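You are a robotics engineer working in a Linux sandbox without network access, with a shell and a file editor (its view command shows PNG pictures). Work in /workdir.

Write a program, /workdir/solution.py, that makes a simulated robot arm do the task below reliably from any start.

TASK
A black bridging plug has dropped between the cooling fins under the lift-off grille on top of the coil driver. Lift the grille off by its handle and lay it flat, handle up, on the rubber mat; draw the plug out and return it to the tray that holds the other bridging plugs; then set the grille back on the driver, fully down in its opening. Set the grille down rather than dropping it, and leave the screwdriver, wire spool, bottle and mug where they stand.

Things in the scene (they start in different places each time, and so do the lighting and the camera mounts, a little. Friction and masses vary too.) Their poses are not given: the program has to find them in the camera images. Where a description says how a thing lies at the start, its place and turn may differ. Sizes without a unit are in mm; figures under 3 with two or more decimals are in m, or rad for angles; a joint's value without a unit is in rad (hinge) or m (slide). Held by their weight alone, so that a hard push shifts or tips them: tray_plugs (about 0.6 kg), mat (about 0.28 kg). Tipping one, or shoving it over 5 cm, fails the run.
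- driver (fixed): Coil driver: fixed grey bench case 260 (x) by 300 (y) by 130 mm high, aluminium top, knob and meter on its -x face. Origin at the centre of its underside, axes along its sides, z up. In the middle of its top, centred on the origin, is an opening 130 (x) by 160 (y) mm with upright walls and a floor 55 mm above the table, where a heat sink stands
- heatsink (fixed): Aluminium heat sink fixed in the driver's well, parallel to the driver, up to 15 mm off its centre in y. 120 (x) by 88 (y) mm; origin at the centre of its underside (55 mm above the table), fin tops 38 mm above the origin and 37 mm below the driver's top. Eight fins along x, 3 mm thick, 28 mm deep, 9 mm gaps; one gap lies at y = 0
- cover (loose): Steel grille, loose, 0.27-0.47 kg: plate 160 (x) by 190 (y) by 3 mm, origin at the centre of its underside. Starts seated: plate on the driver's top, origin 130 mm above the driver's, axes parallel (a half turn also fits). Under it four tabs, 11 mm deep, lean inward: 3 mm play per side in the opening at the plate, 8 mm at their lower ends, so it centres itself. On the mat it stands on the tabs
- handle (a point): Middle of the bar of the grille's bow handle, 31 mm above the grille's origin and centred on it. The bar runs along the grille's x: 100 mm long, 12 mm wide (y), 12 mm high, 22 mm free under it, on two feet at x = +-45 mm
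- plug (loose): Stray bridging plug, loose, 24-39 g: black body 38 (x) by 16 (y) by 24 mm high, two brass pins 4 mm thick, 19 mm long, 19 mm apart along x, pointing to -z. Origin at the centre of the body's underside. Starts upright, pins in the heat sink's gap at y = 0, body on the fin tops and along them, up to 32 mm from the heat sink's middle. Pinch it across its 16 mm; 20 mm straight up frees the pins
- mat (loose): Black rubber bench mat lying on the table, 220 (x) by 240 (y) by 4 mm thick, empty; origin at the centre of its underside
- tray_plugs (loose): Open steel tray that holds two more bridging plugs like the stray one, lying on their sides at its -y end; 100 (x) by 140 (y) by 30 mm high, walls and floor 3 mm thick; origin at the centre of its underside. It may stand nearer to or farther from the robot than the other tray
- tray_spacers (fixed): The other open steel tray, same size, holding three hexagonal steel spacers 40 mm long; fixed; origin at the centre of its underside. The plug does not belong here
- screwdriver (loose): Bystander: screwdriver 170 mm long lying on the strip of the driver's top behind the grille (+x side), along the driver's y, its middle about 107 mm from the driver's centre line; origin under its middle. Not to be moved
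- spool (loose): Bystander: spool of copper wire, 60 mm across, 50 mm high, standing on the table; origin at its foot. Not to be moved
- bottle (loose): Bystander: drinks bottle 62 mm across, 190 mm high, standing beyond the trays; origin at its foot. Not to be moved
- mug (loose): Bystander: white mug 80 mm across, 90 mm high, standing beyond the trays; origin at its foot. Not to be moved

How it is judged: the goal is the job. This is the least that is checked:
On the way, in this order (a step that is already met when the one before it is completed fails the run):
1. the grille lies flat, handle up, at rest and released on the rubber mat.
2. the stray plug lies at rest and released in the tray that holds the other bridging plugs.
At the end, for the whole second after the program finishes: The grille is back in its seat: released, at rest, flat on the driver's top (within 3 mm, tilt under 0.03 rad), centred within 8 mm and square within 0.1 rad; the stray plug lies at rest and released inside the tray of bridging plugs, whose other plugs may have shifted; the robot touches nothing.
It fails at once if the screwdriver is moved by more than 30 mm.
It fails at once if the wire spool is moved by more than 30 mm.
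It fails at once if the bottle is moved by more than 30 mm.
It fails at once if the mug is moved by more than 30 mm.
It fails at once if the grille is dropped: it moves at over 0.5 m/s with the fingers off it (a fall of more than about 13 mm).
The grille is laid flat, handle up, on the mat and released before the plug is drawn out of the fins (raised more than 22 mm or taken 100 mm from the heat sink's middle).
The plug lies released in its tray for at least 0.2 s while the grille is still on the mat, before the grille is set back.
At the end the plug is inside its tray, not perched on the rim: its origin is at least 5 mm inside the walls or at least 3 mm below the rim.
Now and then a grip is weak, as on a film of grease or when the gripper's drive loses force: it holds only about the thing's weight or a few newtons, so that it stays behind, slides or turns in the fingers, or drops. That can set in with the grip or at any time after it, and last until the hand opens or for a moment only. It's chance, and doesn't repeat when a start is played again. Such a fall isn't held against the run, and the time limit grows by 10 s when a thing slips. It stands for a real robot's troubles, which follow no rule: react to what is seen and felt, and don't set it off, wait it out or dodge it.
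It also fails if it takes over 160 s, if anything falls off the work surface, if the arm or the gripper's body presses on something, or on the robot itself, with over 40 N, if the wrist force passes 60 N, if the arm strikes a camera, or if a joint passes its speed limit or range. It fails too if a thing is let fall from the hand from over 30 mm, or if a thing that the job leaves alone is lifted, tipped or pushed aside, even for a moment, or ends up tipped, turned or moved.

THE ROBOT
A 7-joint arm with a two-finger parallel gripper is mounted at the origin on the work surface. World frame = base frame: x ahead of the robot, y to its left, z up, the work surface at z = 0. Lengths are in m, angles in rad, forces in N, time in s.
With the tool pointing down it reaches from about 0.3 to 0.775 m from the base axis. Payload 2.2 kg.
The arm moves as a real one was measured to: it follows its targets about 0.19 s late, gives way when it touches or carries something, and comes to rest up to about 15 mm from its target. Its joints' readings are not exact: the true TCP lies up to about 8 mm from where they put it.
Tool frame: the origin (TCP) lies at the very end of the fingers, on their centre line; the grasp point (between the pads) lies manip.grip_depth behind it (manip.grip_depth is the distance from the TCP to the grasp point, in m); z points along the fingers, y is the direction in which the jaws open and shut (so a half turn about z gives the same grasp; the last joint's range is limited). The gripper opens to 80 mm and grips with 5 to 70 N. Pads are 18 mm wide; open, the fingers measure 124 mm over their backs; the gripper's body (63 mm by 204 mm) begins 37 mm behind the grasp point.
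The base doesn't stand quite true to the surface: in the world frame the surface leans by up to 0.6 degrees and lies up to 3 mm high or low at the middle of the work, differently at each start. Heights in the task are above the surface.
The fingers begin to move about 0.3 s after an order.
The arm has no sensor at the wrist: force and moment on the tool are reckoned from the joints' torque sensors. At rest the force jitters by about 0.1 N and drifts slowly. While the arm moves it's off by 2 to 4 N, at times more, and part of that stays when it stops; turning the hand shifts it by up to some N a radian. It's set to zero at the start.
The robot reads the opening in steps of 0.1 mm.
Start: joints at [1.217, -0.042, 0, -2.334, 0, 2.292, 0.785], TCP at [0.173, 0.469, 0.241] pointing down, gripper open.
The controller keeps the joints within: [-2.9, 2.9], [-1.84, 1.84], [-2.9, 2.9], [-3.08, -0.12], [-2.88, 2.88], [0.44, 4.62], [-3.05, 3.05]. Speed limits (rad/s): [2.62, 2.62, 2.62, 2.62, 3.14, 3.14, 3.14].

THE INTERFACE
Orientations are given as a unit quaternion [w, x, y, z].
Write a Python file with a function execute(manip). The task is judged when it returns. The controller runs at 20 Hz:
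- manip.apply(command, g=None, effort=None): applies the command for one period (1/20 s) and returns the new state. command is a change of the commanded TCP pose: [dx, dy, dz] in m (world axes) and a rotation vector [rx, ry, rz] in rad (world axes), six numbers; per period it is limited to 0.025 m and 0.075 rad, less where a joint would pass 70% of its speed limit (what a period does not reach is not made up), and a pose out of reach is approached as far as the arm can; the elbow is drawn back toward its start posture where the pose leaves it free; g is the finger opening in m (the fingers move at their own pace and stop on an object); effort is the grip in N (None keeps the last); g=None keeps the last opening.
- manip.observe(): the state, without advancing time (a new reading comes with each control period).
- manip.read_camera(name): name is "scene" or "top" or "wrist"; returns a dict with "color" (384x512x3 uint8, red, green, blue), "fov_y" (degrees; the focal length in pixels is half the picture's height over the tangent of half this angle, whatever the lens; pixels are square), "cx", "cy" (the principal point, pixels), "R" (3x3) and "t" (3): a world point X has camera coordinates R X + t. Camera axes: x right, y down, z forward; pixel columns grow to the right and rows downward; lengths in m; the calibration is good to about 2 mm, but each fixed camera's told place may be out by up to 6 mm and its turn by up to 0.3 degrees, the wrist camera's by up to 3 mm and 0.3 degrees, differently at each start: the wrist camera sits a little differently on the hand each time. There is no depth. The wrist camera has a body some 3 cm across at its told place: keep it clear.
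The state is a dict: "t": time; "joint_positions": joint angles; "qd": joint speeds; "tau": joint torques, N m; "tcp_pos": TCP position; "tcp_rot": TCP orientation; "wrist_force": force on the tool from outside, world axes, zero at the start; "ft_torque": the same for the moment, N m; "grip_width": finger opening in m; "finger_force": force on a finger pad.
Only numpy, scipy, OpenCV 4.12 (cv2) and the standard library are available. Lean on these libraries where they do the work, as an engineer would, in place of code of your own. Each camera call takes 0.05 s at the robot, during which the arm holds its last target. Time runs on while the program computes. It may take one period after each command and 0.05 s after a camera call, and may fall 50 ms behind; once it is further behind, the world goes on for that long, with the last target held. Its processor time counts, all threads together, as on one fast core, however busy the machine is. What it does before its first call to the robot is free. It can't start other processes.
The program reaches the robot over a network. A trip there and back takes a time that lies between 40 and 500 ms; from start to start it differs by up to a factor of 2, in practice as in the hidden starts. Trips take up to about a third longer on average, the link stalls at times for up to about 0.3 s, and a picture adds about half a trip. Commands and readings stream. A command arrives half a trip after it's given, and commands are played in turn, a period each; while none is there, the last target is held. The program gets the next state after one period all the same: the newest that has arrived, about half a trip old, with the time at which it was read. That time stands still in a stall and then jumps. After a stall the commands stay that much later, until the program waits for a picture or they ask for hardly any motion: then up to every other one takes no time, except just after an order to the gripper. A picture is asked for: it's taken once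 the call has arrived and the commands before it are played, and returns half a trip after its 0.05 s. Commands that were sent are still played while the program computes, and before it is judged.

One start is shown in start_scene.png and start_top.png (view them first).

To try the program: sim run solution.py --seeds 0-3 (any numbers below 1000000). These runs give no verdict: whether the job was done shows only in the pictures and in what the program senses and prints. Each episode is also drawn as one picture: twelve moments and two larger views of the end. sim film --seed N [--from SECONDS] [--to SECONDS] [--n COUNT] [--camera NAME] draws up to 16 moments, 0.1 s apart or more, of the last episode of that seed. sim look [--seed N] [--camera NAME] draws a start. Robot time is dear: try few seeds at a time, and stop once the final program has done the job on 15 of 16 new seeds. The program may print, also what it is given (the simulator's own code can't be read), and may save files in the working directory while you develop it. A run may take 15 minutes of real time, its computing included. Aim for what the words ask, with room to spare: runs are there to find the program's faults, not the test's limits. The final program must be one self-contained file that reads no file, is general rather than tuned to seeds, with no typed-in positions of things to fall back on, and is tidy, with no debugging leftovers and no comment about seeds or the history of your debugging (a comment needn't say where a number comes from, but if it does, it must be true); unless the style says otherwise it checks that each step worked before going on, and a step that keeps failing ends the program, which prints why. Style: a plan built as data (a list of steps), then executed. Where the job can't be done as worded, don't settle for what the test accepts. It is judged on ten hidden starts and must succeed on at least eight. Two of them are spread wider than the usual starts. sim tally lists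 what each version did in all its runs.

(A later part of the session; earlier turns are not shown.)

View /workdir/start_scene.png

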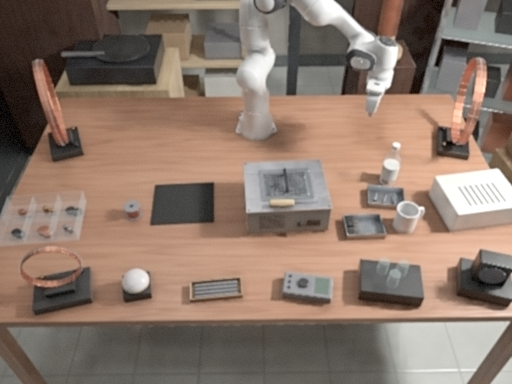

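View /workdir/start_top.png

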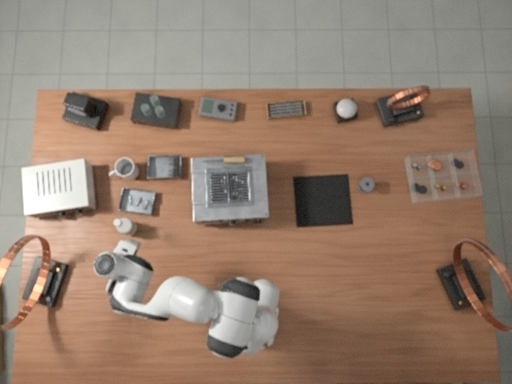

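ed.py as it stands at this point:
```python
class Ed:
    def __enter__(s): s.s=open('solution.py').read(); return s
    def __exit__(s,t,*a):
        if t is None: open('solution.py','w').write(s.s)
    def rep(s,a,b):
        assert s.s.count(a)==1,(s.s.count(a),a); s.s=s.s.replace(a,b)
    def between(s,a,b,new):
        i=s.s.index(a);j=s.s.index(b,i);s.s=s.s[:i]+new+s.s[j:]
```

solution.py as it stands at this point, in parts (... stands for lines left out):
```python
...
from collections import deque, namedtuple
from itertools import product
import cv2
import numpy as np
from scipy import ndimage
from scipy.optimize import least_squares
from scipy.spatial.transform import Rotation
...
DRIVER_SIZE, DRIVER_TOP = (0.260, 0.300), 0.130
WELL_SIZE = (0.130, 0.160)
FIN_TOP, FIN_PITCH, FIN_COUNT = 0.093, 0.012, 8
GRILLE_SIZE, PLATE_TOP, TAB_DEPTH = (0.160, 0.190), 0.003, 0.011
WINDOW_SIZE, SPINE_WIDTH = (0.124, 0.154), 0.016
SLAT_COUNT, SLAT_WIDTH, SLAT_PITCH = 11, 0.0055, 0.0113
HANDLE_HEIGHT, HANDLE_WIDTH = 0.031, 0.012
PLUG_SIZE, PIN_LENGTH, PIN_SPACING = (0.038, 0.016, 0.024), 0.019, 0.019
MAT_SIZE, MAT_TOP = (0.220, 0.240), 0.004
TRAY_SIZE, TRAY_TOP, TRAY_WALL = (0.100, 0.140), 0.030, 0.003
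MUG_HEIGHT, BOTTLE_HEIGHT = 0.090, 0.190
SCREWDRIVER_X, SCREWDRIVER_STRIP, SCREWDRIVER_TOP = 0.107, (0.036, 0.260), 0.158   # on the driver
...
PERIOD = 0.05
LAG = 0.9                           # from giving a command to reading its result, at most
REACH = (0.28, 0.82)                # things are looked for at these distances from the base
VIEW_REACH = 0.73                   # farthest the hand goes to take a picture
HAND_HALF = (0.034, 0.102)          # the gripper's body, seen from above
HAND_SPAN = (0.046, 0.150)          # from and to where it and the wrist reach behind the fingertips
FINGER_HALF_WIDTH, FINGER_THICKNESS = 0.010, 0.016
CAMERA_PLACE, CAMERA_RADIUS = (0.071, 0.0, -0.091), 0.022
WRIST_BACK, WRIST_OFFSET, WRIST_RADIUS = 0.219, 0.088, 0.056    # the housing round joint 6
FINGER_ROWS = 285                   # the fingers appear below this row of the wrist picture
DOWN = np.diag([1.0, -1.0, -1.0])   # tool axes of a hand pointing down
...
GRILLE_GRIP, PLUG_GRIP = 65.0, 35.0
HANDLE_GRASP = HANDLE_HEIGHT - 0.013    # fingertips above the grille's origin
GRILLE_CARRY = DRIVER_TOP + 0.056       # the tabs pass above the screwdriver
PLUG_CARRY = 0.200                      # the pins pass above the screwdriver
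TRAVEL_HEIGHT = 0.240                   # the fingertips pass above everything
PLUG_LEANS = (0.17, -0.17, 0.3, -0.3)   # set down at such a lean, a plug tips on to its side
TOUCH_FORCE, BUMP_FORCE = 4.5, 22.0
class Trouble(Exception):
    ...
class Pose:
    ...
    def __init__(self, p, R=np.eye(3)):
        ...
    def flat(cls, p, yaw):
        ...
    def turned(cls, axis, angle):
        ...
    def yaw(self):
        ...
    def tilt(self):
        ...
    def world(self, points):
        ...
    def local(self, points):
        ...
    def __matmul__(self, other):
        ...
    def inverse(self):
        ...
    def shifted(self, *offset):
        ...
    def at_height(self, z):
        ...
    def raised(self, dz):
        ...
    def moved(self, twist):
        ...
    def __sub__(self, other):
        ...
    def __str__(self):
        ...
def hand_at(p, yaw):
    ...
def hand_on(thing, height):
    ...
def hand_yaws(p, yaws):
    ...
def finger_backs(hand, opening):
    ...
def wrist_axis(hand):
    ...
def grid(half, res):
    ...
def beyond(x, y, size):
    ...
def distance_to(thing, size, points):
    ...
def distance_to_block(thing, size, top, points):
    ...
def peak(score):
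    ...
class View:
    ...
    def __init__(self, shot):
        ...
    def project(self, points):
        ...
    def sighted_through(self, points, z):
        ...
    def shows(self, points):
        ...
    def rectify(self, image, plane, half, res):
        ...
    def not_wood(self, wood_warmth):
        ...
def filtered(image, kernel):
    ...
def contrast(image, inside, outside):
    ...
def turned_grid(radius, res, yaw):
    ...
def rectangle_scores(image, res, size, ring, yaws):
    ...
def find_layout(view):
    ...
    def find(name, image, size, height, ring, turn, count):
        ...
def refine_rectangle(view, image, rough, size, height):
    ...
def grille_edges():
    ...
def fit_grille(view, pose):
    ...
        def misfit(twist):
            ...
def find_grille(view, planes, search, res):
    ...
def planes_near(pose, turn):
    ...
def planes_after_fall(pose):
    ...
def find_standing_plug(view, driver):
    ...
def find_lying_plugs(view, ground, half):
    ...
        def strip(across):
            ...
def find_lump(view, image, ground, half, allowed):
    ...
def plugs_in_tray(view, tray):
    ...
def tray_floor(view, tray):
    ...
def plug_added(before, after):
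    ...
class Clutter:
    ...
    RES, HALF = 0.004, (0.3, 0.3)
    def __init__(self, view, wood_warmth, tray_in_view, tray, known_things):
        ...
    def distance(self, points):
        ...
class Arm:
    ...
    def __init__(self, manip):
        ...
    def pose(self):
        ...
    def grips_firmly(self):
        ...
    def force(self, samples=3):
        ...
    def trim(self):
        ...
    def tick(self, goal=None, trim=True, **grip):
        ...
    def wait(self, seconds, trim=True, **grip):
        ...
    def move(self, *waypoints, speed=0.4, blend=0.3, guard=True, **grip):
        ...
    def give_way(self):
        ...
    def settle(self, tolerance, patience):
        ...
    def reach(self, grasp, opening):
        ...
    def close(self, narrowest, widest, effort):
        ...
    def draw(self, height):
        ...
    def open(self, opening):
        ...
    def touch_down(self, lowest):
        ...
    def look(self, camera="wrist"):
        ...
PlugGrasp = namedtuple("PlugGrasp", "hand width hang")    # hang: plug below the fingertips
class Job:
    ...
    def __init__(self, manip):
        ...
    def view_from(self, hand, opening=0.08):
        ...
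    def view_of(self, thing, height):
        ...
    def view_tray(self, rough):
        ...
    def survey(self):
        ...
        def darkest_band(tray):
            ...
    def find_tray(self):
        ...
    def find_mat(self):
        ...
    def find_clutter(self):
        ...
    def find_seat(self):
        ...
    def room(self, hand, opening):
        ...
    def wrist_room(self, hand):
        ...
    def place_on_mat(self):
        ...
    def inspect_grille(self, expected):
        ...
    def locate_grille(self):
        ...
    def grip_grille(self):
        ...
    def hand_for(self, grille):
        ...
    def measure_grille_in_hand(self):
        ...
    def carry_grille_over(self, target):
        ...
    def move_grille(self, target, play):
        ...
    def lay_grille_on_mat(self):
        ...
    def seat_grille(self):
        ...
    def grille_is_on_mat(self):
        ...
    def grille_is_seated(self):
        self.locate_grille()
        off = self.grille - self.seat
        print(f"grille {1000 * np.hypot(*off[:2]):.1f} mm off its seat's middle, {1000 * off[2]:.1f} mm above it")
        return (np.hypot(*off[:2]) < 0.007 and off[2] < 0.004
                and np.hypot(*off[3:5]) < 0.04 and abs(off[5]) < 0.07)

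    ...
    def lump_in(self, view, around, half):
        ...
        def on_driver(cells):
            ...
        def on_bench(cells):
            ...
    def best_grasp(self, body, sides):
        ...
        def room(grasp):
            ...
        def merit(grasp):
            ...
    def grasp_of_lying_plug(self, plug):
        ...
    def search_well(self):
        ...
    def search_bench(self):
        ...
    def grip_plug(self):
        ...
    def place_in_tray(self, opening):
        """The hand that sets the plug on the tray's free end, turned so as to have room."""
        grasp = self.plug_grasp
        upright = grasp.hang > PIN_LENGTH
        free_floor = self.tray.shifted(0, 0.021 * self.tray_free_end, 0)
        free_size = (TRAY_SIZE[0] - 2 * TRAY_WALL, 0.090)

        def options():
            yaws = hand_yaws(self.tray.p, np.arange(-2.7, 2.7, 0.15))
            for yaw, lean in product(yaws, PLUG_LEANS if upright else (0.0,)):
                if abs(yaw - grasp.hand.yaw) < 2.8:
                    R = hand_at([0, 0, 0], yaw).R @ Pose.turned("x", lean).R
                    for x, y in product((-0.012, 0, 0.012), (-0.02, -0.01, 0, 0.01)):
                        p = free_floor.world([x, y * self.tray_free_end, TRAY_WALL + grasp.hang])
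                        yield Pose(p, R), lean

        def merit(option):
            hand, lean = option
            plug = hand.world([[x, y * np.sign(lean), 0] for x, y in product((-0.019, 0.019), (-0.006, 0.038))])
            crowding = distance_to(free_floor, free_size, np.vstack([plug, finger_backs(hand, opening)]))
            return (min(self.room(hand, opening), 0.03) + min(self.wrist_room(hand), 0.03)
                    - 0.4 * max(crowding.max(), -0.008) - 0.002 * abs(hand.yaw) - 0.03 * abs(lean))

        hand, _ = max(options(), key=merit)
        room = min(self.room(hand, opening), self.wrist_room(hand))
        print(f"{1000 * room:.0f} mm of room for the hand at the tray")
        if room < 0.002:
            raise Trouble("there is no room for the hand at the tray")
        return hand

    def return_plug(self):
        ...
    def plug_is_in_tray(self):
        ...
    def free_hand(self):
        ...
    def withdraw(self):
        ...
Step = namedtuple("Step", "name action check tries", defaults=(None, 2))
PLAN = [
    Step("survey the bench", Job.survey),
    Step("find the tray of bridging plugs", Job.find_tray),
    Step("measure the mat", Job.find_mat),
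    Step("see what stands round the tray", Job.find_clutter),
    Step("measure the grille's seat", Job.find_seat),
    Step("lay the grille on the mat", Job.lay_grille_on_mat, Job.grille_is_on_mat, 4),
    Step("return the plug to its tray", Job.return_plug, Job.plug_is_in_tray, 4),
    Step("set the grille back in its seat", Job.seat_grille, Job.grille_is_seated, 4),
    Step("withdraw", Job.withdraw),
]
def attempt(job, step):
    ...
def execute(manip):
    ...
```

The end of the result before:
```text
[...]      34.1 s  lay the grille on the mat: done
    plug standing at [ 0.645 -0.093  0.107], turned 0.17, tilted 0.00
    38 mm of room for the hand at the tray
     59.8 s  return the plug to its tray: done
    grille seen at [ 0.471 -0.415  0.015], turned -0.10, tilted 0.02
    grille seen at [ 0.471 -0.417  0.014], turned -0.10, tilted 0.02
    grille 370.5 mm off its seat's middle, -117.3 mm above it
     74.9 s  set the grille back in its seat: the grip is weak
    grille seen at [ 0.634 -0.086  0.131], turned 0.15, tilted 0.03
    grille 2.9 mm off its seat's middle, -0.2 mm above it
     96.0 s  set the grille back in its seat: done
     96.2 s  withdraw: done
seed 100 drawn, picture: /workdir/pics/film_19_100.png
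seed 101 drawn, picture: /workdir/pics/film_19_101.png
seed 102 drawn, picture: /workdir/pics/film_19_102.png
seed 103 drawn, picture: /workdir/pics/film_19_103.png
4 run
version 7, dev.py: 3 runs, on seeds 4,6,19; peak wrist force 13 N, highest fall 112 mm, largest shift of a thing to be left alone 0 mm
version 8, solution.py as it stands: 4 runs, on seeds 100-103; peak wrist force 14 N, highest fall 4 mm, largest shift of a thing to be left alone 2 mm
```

```bash
cd /workdir; cat > ends.py <<'E'
import sys,glob,cv2,numpy as np,os
im=[]
for s in sys.argv[1:]:
    f=max(glob.glob(f'pics/film_*_{s}.png'),key=os.path.getmtime);a=cv2.imread(f)[675:]
    w=cv2.resize(a[:,:600],(400,300),interpolation=cv2.INTER_AREA);t=cv2.resize(a[150:330,690:1020],(550,300),interpolation=cv2.INTER_CUBIC)
    im.append(cv2.putText(np.hstack([w,t]),s,(405,25),0,.8,(0,255,0),2))
if len(im)%2: im.append(im[0]*0)
cv2.imwrite('m.png',np.vstack([np.hstack(im[i:i+2]) for i in range(0,len(im),2)]))
E
python3 ends.py 100 101 102 103; for s in 100 101 102 103; do sim film --seed $s --from 11.5 --to $(python3 -c "print({100:109,101:102,102:90,103:97.5}[$s])") --n 2 --camera wrist; done; sim tally --help
```

View /workdir/m.png

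```text
picture: /workdir/pics/part_3_100.png
picture: /workdir/pics/part_4_101.png
picture: /workdir/pics/part_5_102.png
picture: /workdir/pics/part_6_103.png
usage: sim tally [-h] [program]

positional arguments:
  program

options:
  -h, --help  show this help message and exit
```

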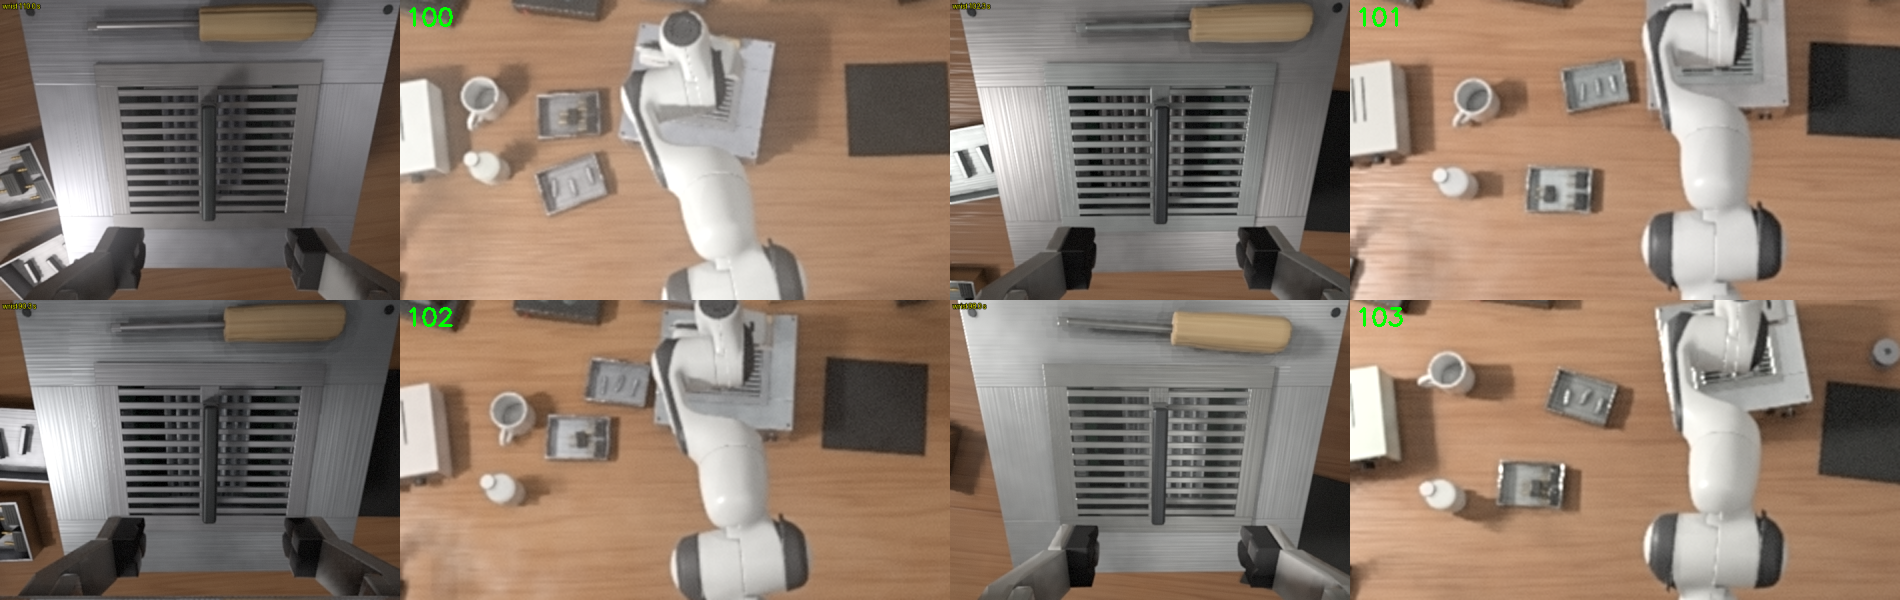

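```bash
cd /workdir; sim film --seed 103 --from 51 --to 60 --n 9 --camera wrist; sim film --seed 103 --from 86 --to 94 --n 12 --camera wrist; python3 -c "
import cv2,numpy as np
im=[cv2.imread(f'pics/part_{3+i}_{100+i}.png') for i in range(4)];print([i.shape for i in im]);cv2.imwrite('m.png',cv2.resize(np.vstack([i[:150,:800] for i in im]),None,fx=2,fy=2,interpolation=cv2.INTER_CUBIC))"
```

View /workdir/m.png

View /workdir/pics/part_7_103.png

```text
picture: /workdir/pics/part_7_103.png
picture: /workdir/pics/part_8_103.png
[(450, 1200, 3), (450, 1200, 3), (450, 1200, 3), (450, 1200, 3)]
```

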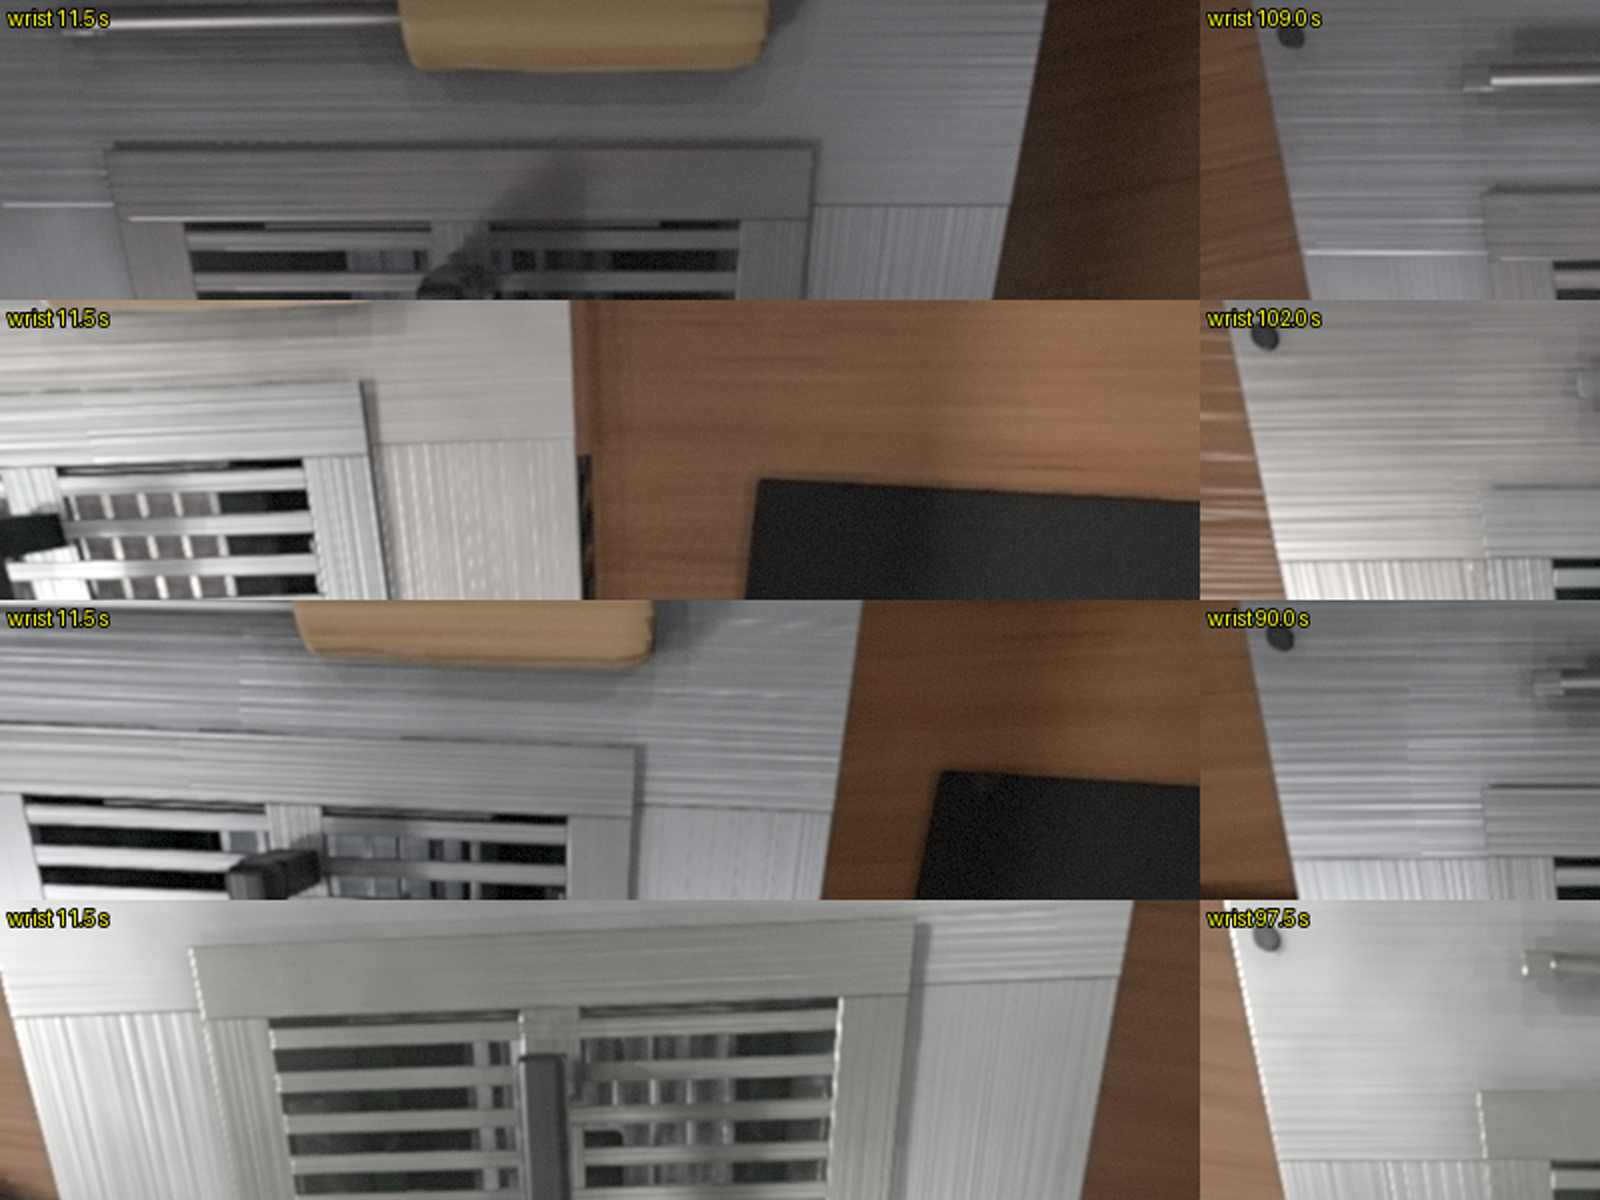

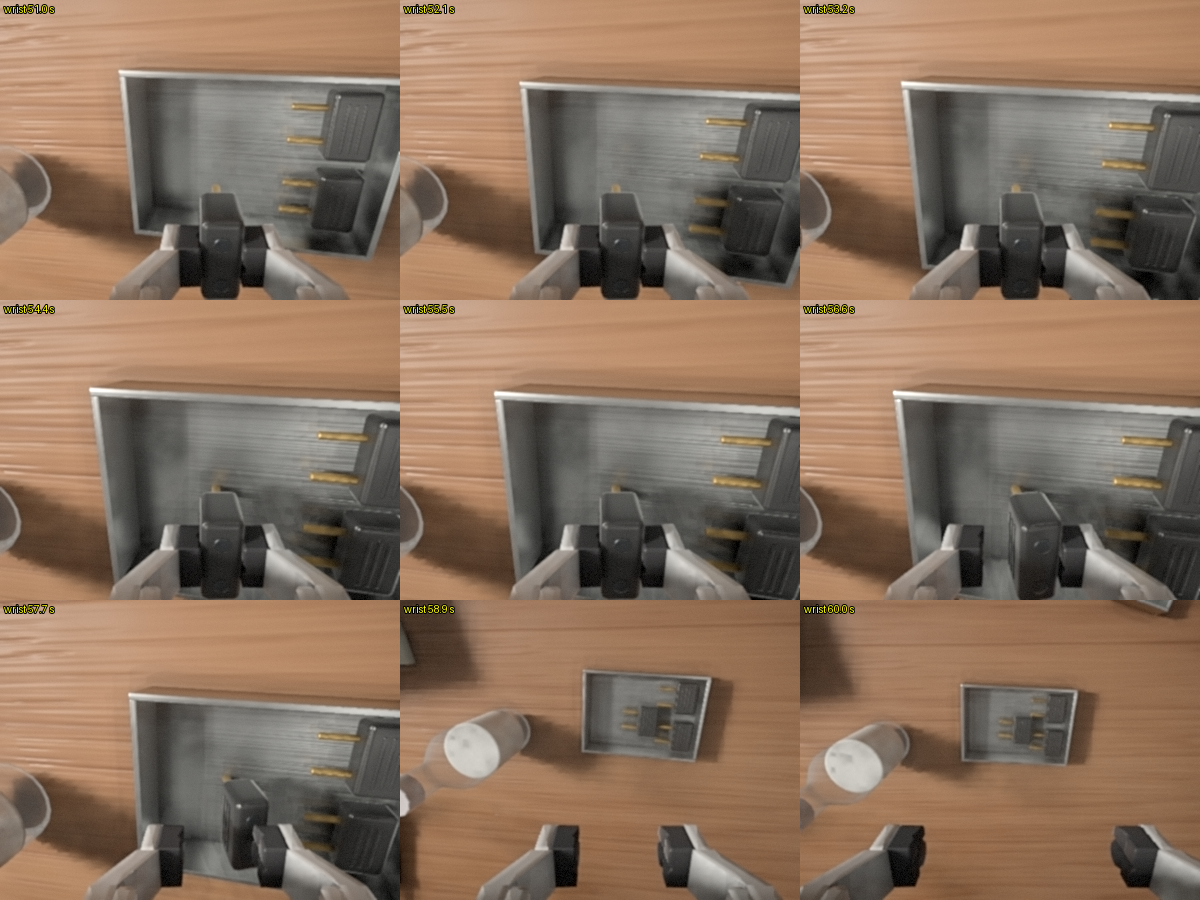

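```bash
cd /workdir; python3 - <<'E'
import subprocess,cv2,numpy as np
rows=[]
for s,a,b in((100,12.6,109),(101,13,102),(102,12.9,90),(103,12.6,97.5)):
    f=subprocess.run(f'sim film --seed {s} --from {a} --to {b} --n 2 --camera wrist',shell=True,capture_output=True,text=True).stdout.split()[-1]
    im=cv2.imread(f);A,B=im[:,:600],im[:,600:]
    g=[cv2.cvtColor(x,cv2.COLOR_BGR2GRAY).astype(np.float32) for x in(A,B)]
    sift=cv2.SIFT_create(contrastThreshold=.005);k=[sift.detectAndCompute(np.uint8(x),None) for x in g]
    m=[p for p,q in cv2.BFMatcher().knnMatch(k[0][1],k[1][1],k=2) if p.distance<.8*q.distance]
    H,_=cv2.findHomography(np.array([k[1][0][p.trainIdx].pt for p in m]),np.array([k[0][0][p.queryIdx].pt for p in m]),cv2.RANSAC,2)
    hp=[cv2.GaussianBlur(x,(0,0),1)-cv2.GaussianBlur(x,(0,0),6) for x in g]
    mask=np.zeros((450,600),np.uint8);mask[75:335,40:560]=1;cv2.fillPoly(mask,[np.array([[120,75],[520,75],[480,340],[160,340]])],0);mask[cv2.GaussianBlur(B[...,2]*1.-B[...,0],(0,0),6)>15]=0
    try: _,W=cv2.findTransformECC(hp[0],hp[1],np.float32(np.linalg.inv(H)/np.linalg.inv(H)[2,2]),cv2.MOTION_HOMOGRAPHY,(3,100,1e-5),mask,3);H=np.linalg.inv(W)
    except Exception as e: print('ecc fail',s)
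    Bw=cv2.warpPerspective(B,H,(600,450));o=np.dstack([A[...,0],Bw[...,0],A[...,0]])
    rows.append(np.hstack([cv2.resize(x[:130,100:],None,fx=1.3,fy=1.3) for x in(A,Bw,cv2.convertScaleAbs(o,alpha=1.3))]))
cv2.imwrite('m.png',np.vstack(rows))
E
```

View /workdir/m.png

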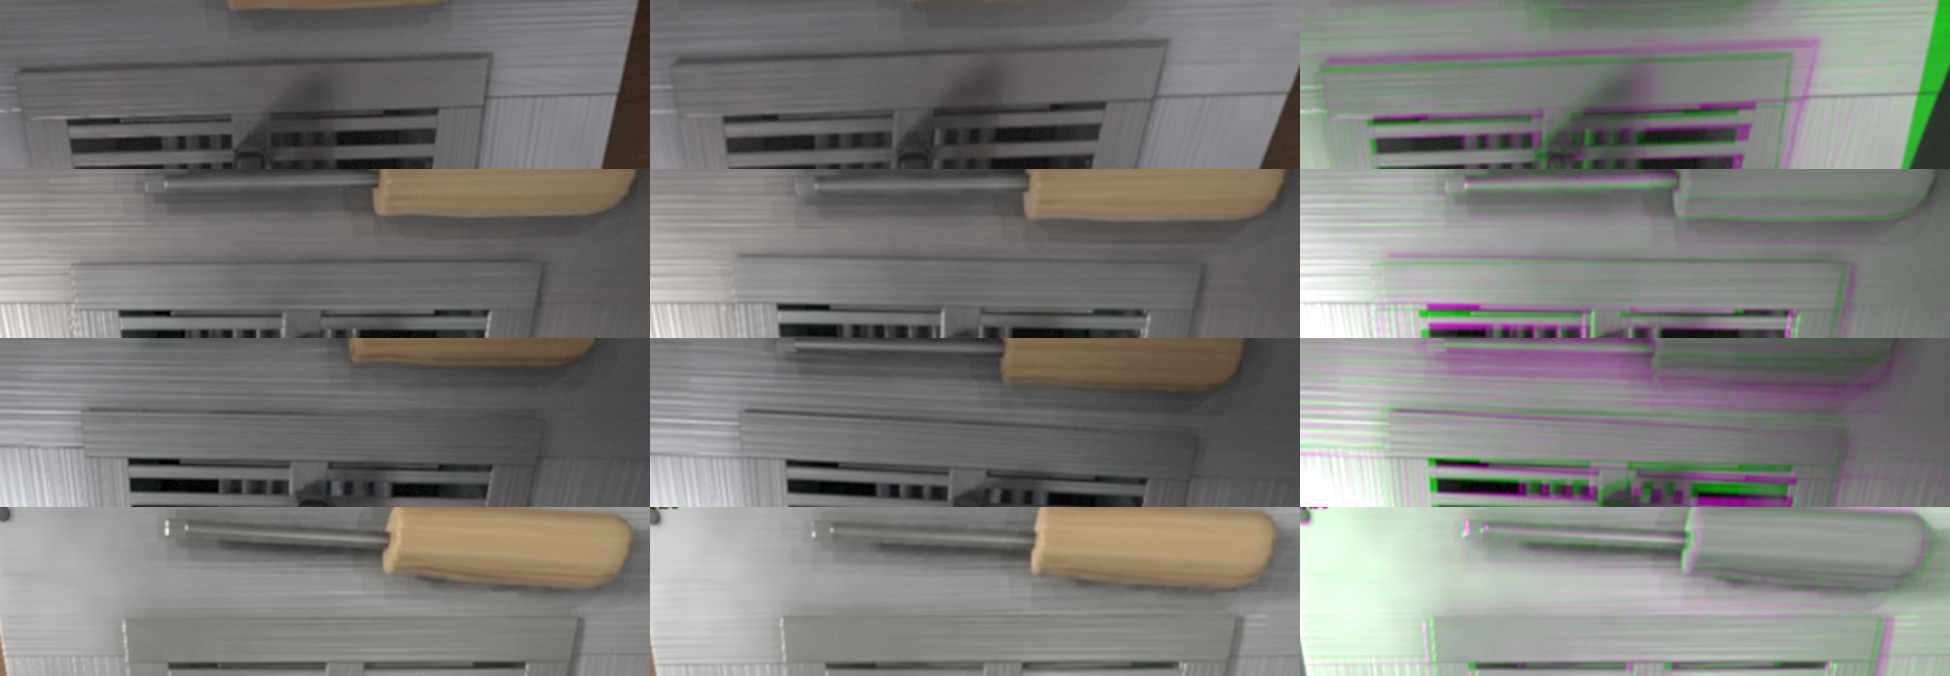

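```bash
cd /workdir; python3 - <<'E'
from ed import Ed
with Ed() as e:
    e.rep("""        free_floor = self.tray.shifted(0, 0.021 * self.tray_free_end, 0)
        free_size = (TRAY_SIZE[0] - 2 * TRAY_WALL, 0.090)
""","""        free_floor = self.tray.shifted(0, 0.027 * self.tray_free_end, 0)    # clear of the others' pins
        free_size = (TRAY_SIZE[0] - 2 * TRAY_WALL, 0.080)
""")
    e.rep("(-0.02, -0.01, 0, 0.01)):","(-0.022, -0.014, -0.006, 0.002, 0.01)):")
    e.rep("- 0.4 * max(crowding.max(), -0.008)","- 0.6 * max(crowding.max(), -0.006)")
    e.rep("""        print(f"grille {1000 * np.hypot(*off[:2]):.1f} mm off its seat's middle, {1000 * off[2]:.1f} mm above it")
""","""        print(f"grille off its seat by {1000 * np.hypot(*off[:2]):.1f} mm, in height by {1000 * off[2]:.1f} mm")
""")
E
python3 t3.py > o.txt; grep -v '^ ' o.txt | awk '{printf "%s ",$1}'; echo; sim run solution.py --seeds 200-203 | grep -v ': done$\|seen at\|standing at'; sim tally | tail -1; python3 ends.py 200 201 202 203
```

View /workdir/m.png

```text
37 40 62 33 53 35 32 57 45 40 32 32 33 76 62 46 34 31 15 45 32 66 40 46 32 37 36 49 46 33 43 33 36 31 43 
seed 200: ran (92.32 s, 1.41 s of it while the program computed)
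  peaks (forces smoothed over 0.04 s; joint_speed as a share of its limit): {'wrist_N': 10.87, 'joint_speed': 0.37}
  printed:
    driver at [ 0.623 -0.021  0.005], turned -0.10, tilted 0.00
    mat at [ 0.447 -0.374  0.005], turned 0.00, tilted 0.00
    tray at [0.636 0.34  0.005], turned -0.02, tilted 0.00
    58 mm of room for the hand at the tray
    grille off its seat by 4.1 mm, in height by -0.1 mm
seed 201: ran (92.77 s, 1.42 s of it while the program computed)
  peaks (forces smoothed over 0.04 s; joint_speed as a share of its limit): {'wrist_N': 12.06, 'joint_speed': 0.56}
  printed:
    driver at [ 0.509  0.035 -0.001], turned 0.06, tilted 0.00
    mat at [ 0.506 -0.428 -0.001], turned -0.06, tilted 0.00
    tray at [ 0.485  0.441 -0.001], turned -0.05, tilted 0.00
    28 mm of room for the hand at the tray
    grille off its seat by 3.5 mm, in height by -0.1 mm
seed 202: ran (90.43 s, 1.42 s of it while the program computed)
  peaks (forces smoothed over 0.04 s; joint_speed as a share of its limit): {'wrist_N': 8.9, 'joint_speed': 0.25}
  printed:
    driver at [ 0.581  0.082 -0.   ], turned 0.10, tilted 0.00
    mat at [ 0.546 -0.337 -0.   ], turned 0.00, tilted 0.00
    tray at [ 0.397  0.483 -0.   ], turned 0.05, tilted 0.00
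    67 mm of room for the hand at the tray
    grille off its seat by 3.7 mm, in height by -0.0 mm
seed 203: ran (90.77 s, 1.4 s of it while the program computed)
  peaks (forces smoothed over 0.04 s; joint_speed as a share of its limit): {'wrist_N': 12.82, 'joint_speed': 0.41}
  printed:
    driver at [ 0.501 -0.039  0.002], turned -0.09, tilted 0.00
    mat at [ 0.556 -0.416  0.002], turned -0.13, tilted 0.00
    tray at [0.429 0.345 0.002], turned -0.02, tilted 0.00
    38 mm of room for the hand at the tray
    grille off its seat by 3.9 mm, in height by 0.3 mm
seed 200 drawn, picture: /workdir/pics/film_23_200.png
seed 201 drawn, picture: /workdir/pics/film_23_201.png
seed 202 drawn, picture: /workdir/pics/film_23_202.png
seed 203 drawn, picture: /workdir/pics/film_23_203.png
4 run
version 9, solution.py as it stands: 4 runs, on seeds 200-203; peak wrist force 13 N, highest fall 4 mm, largest shift of a thing to be left alone 0 mm
```

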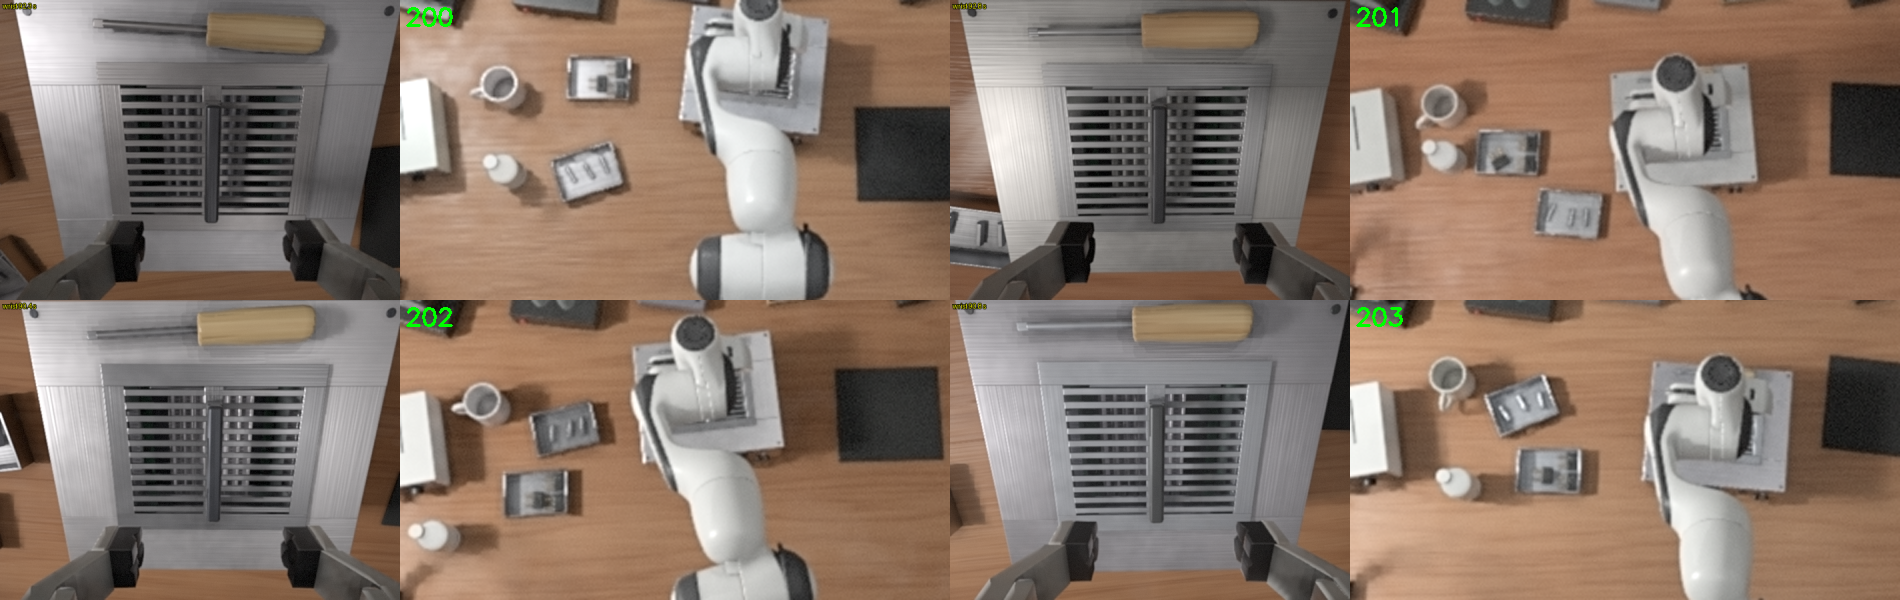

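```bash
cd /workdir; sim run solution.py --seeds 204-209 > o2.txt; grep -v ': done$\|seen at\|standing at\|drawn' o2.txt; grep -c 'withdraw: done' o2.txt; sim tally | tail -1; python3 ends.py 204 205 206 207 208 209
```

View /workdir/m.png

```text
seed 204: ran (88.42 s, 1.43 s of it while the program computed)
  peaks (forces smoothed over 0.04 s; joint_speed as a share of its limit): {'wrist_N': 10.91, 'joint_speed': 0.52}
  printed:
    driver at [0.516 0.1   0.004], turned -0.09, tilted 0.00
    mat at [ 0.597 -0.254  0.004], turned -0.07, tilted 0.00
    tray at [0.6   0.396 0.004], turned 0.05, tilted 0.00
    40 mm of room for the hand at the tray
    grille off its seat by 3.9 mm, in height by 0.3 mm
seed 205: ran (88.68 s, 1.39 s of it while the program computed)
  peaks (forces smoothed over 0.04 s; joint_speed as a share of its limit): {'wrist_N': 9.94, 'joint_speed': 0.54}
  printed:
    driver at [0.574 0.039 0.004], turned -0.10, tilted 0.00
    mat at [ 0.613 -0.309  0.004], turned -0.07, tilted 0.00
    tray at [0.418 0.387 0.004], turned 0.01, tilted 0.00
    35 mm of room for the hand at the tray
    grille off its seat by 3.1 mm, in height by 0.5 mm
seed 206: ran (87.82 s, 1.41 s of it while the program computed)
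  peaks (forces smoothed over 0.04 s; joint_speed as a share of its limit): {'wrist_N': 14.49, 'joint_speed': 0.39}
  printed:
    driver at [ 0.51  -0.04  -0.001], turned -0.04, tilted 0.00
    mat at [ 0.567 -0.381 -0.001], turned 0.05, tilted 0.00
    tray at [ 0.634  0.312 -0.001], turned 0.05, tilted 0.00
    50 mm of room for the hand at the tray
    grille off its seat by 3.3 mm, in height by 0.1 mm
seed 207: ran (87.88 s, 1.43 s of it while the program computed)
  peaks (forces smoothed over 0.04 s; joint_speed as a share of its limit): {'wrist_N': 12.72, 'joint_speed': 0.38}
  printed:
    driver at [0.452 0.051 0.006], turned 0.05, tilted 0.00
    mat at [ 0.578 -0.301  0.006], turned 0.08, tilted 0.00
    tray at [0.524 0.403 0.006], turned -0.05, tilted 0.00
    32 mm of room for the hand at the tray
    grille off its seat by 2.8 mm, in height by 0.1 mm
seed 208: ran (88.58 s, 1.36 s of it while the program computed)
  peaks (forces smoothed over 0.04 s; joint_speed as a share of its limit): {'wrist_N': 9.72, 'joint_speed': 0.44}
  printed:
    driver at [0.509 0.132 0.006], turned 0.04, tilted 0.00
    mat at [ 0.511 -0.298  0.006], turned -0.07, tilted 0.00
    tray at [0.587 0.398 0.006], turned 0.05, tilted 0.00
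    36 mm of room for the hand at the tray
    grille off its seat by 3.0 mm, in height by -0.1 mm
seed 209: ran (101.95 s, 1.42 s of it while the program computed)
  peaks (forces smoothed over 0.04 s; joint_speed as a share of its limit): {'wrist_N': 12.13, 'joint_speed': 0.38}
  printed:
    driver at [0.603 0.164 0.005], turned -0.18, tilted 0.00
    mat at [ 0.542 -0.321  0.005], turned -0.10, tilted 0.00
    tray at [0.544 0.477 0.005], turned 0.04, tilted 0.00
     25.2 s  lay the grille on the mat: the grip went weak
    29 mm of room for the hand at the tray
    grille off its seat by 2.4 mm, in height by 0.2 mm
6 run
6
version 9, solution.py as it stands: 10 runs, on seeds 200-209; peak wrist force 14 N, highest fall 4 mm, largest shift of a thing to be left alone 1 mm
```

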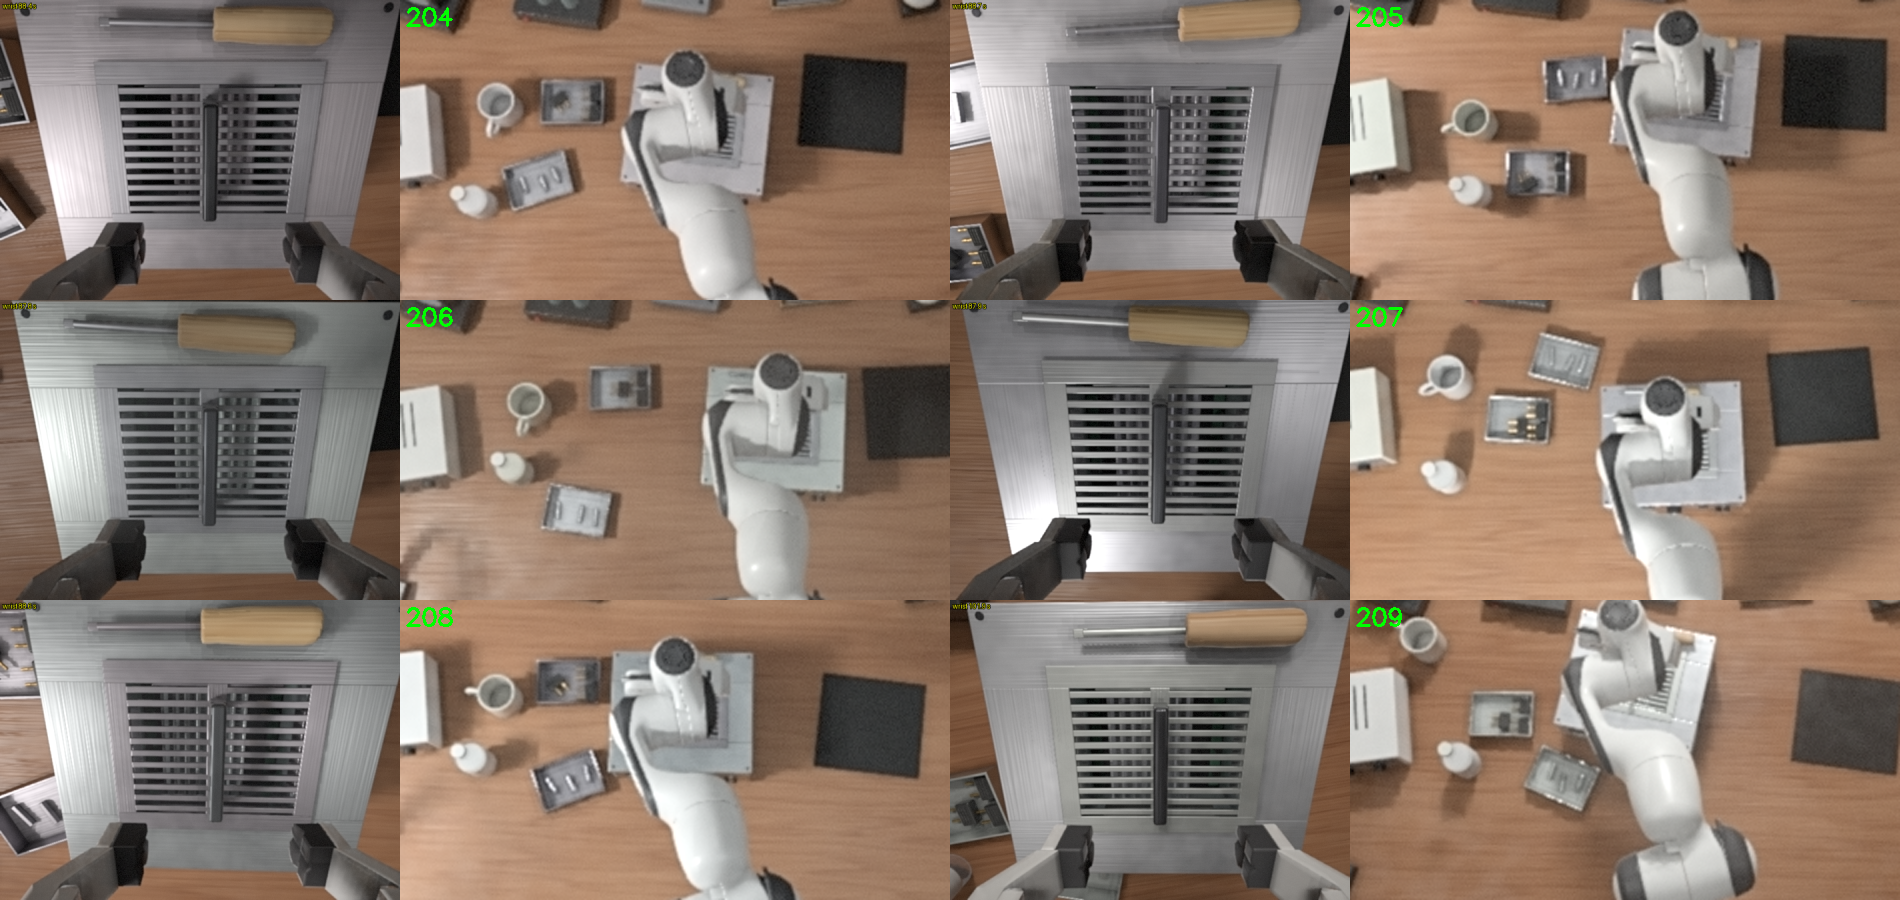

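```bash
cd /workdir; sim run solution.py --seeds 210-215 > o3.txt; grep -v ': done$\|seen at\|standing at\|drawn\| at \[' o3.txt; grep -c 'withdraw: done' o3.txt; sim tally; python3 ends.py 210 211 212 213 214 215; grep -n -i 'seed\|open(\|debug' solution.py
```

View /workdir/m.png

```text
seed 210: ran (92.31 s, 1.48 s of it while the program computed)
  peaks (forces smoothed over 0.04 s; joint_speed as a share of its limit): {'wrist_N': 12.27, 'joint_speed': 0.53}
  printed:
    33 mm of room for the hand at the tray
    grille off its seat by 4.1 mm, in height by 0.0 mm
seed 211: ran (84.99 s, 1.38 s of it while the program computed)
  peaks (forces smoothed over 0.04 s; joint_speed as a share of its limit): {'wrist_N': 9.92, 'joint_speed': 0.51}
  printed:
    34 mm of room for the hand at the tray
    grille off its seat by 3.3 mm, in height by -0.1 mm
seed 212: ran (102.56 s, 1.48 s of it while the program computed)
  peaks (forces smoothed over 0.04 s; joint_speed as a share of its limit): {'wrist_N': 12.84, 'joint_speed': 0.35}
  printed:
    30 mm of room for the hand at the tray
    grille off its seat by 408.2 mm, in height by -117.0 mm
     78.0 s  set the grille back in its seat: the grip went weak
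    grille off its seat by 3.8 mm, in height by 0.0 mm
seed 213: ran (88.89 s, 1.39 s of it while the program computed)
  peaks (forces smoothed over 0.04 s; joint_speed as a share of its limit): {'wrist_N': 12.66, 'joint_speed': 0.39}
  printed:
    35 mm of room for the hand at the tray
    grille off its seat by 2.6 mm, in height by 0.1 mm
seed 214: ran (95.37 s, 1.74 s of it while the program computed)
  peaks (forces smoothed over 0.04 s; joint_speed as a share of its limit): {'wrist_N': 10.09, 'joint_speed': 0.32}
  printed:
     45.1 s  return the plug to its tray: the grip is weak
    86 mm of room for the hand at the tray
    grille off its seat by 4.3 mm, in height by -0.1 mm
seed 215: ran (85.62 s, 1.37 s of it while the program computed)
  peaks (forces smoothed over 0.04 s; joint_speed as a share of its limit): {'wrist_N': 7.93, 'joint_speed': 0.32}
  printed:
    31 mm of room for the hand at the tray
    grille off its seat by 4.0 mm, in height by 0.2 mm
6 run
6
version 1, probe.py: 1 runs, on seeds 0; peak wrist force 1 N, highest fall 0 mm, largest shift of a thing to be left alone 0 mm
version 2, probe.py: 1 runs, on seeds 0; peak wrist force 13 N, highest fall 90 mm, largest shift of a thing to be left alone 149 mm
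version 3, dev.py: 1 runs, on seeds 1; peak wrist force 14 N, highest fall 0 mm, largest shift of a thing to be left alone 0 mm
version 4, dev.py: 3 runs, on seeds 11-12,18; peak wrist force 13 N, highest fall 2 mm, largest shift of a thing to be left alone 0 mm
version 5, dev.py: 3 runs, on seeds 2-4; peak wrist force 10 N, highest fall 112 mm, largest shift of a thing to be left alone 0 mm
version 6, dev.py: 3 runs, on seeds 3-5; peak wrist force 11 N, highest fall 112 mm, largest shift of a thing to be left alone 0 mm
version 7, dev.py: 3 runs, on seeds 4,6,19; peak wrist force 13 N, highest fall 112 mm, largest shift of a thing to be left alone 0 mm
version 8, solution.py: 4 runs, on seeds 100-103; peak wrist force 14 N, highest fall 4 mm, largest shift of a thing to be left alone 2 mm
version 9, solution.py as it stands: 16 runs, on seeds 200-215; peak wrist force 14 N, highest fall 4 mm, largest shift of a thing to be left alone 1 mm
625:    def open(self, opening):
864:        arm.open(0.05)
1038:        arm.open(opening)
1060:        arm.open(np.clip(arm.state["grip_width"] + 0.012, 0.034, 0.08))
```

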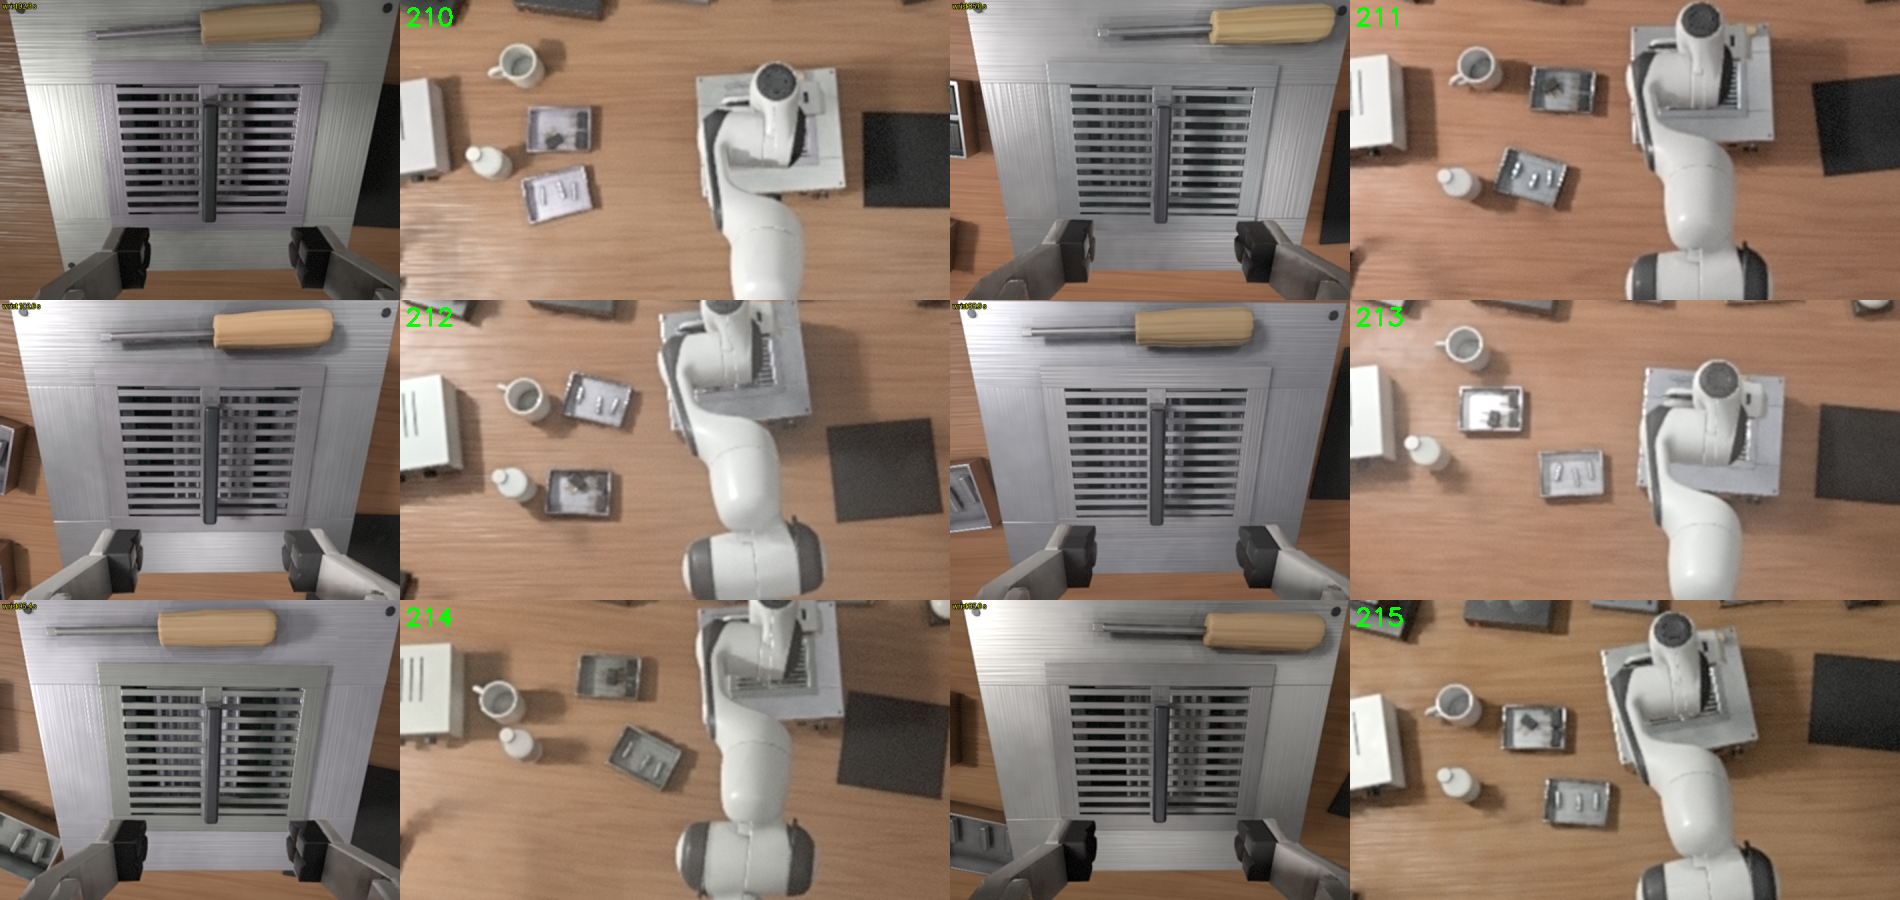

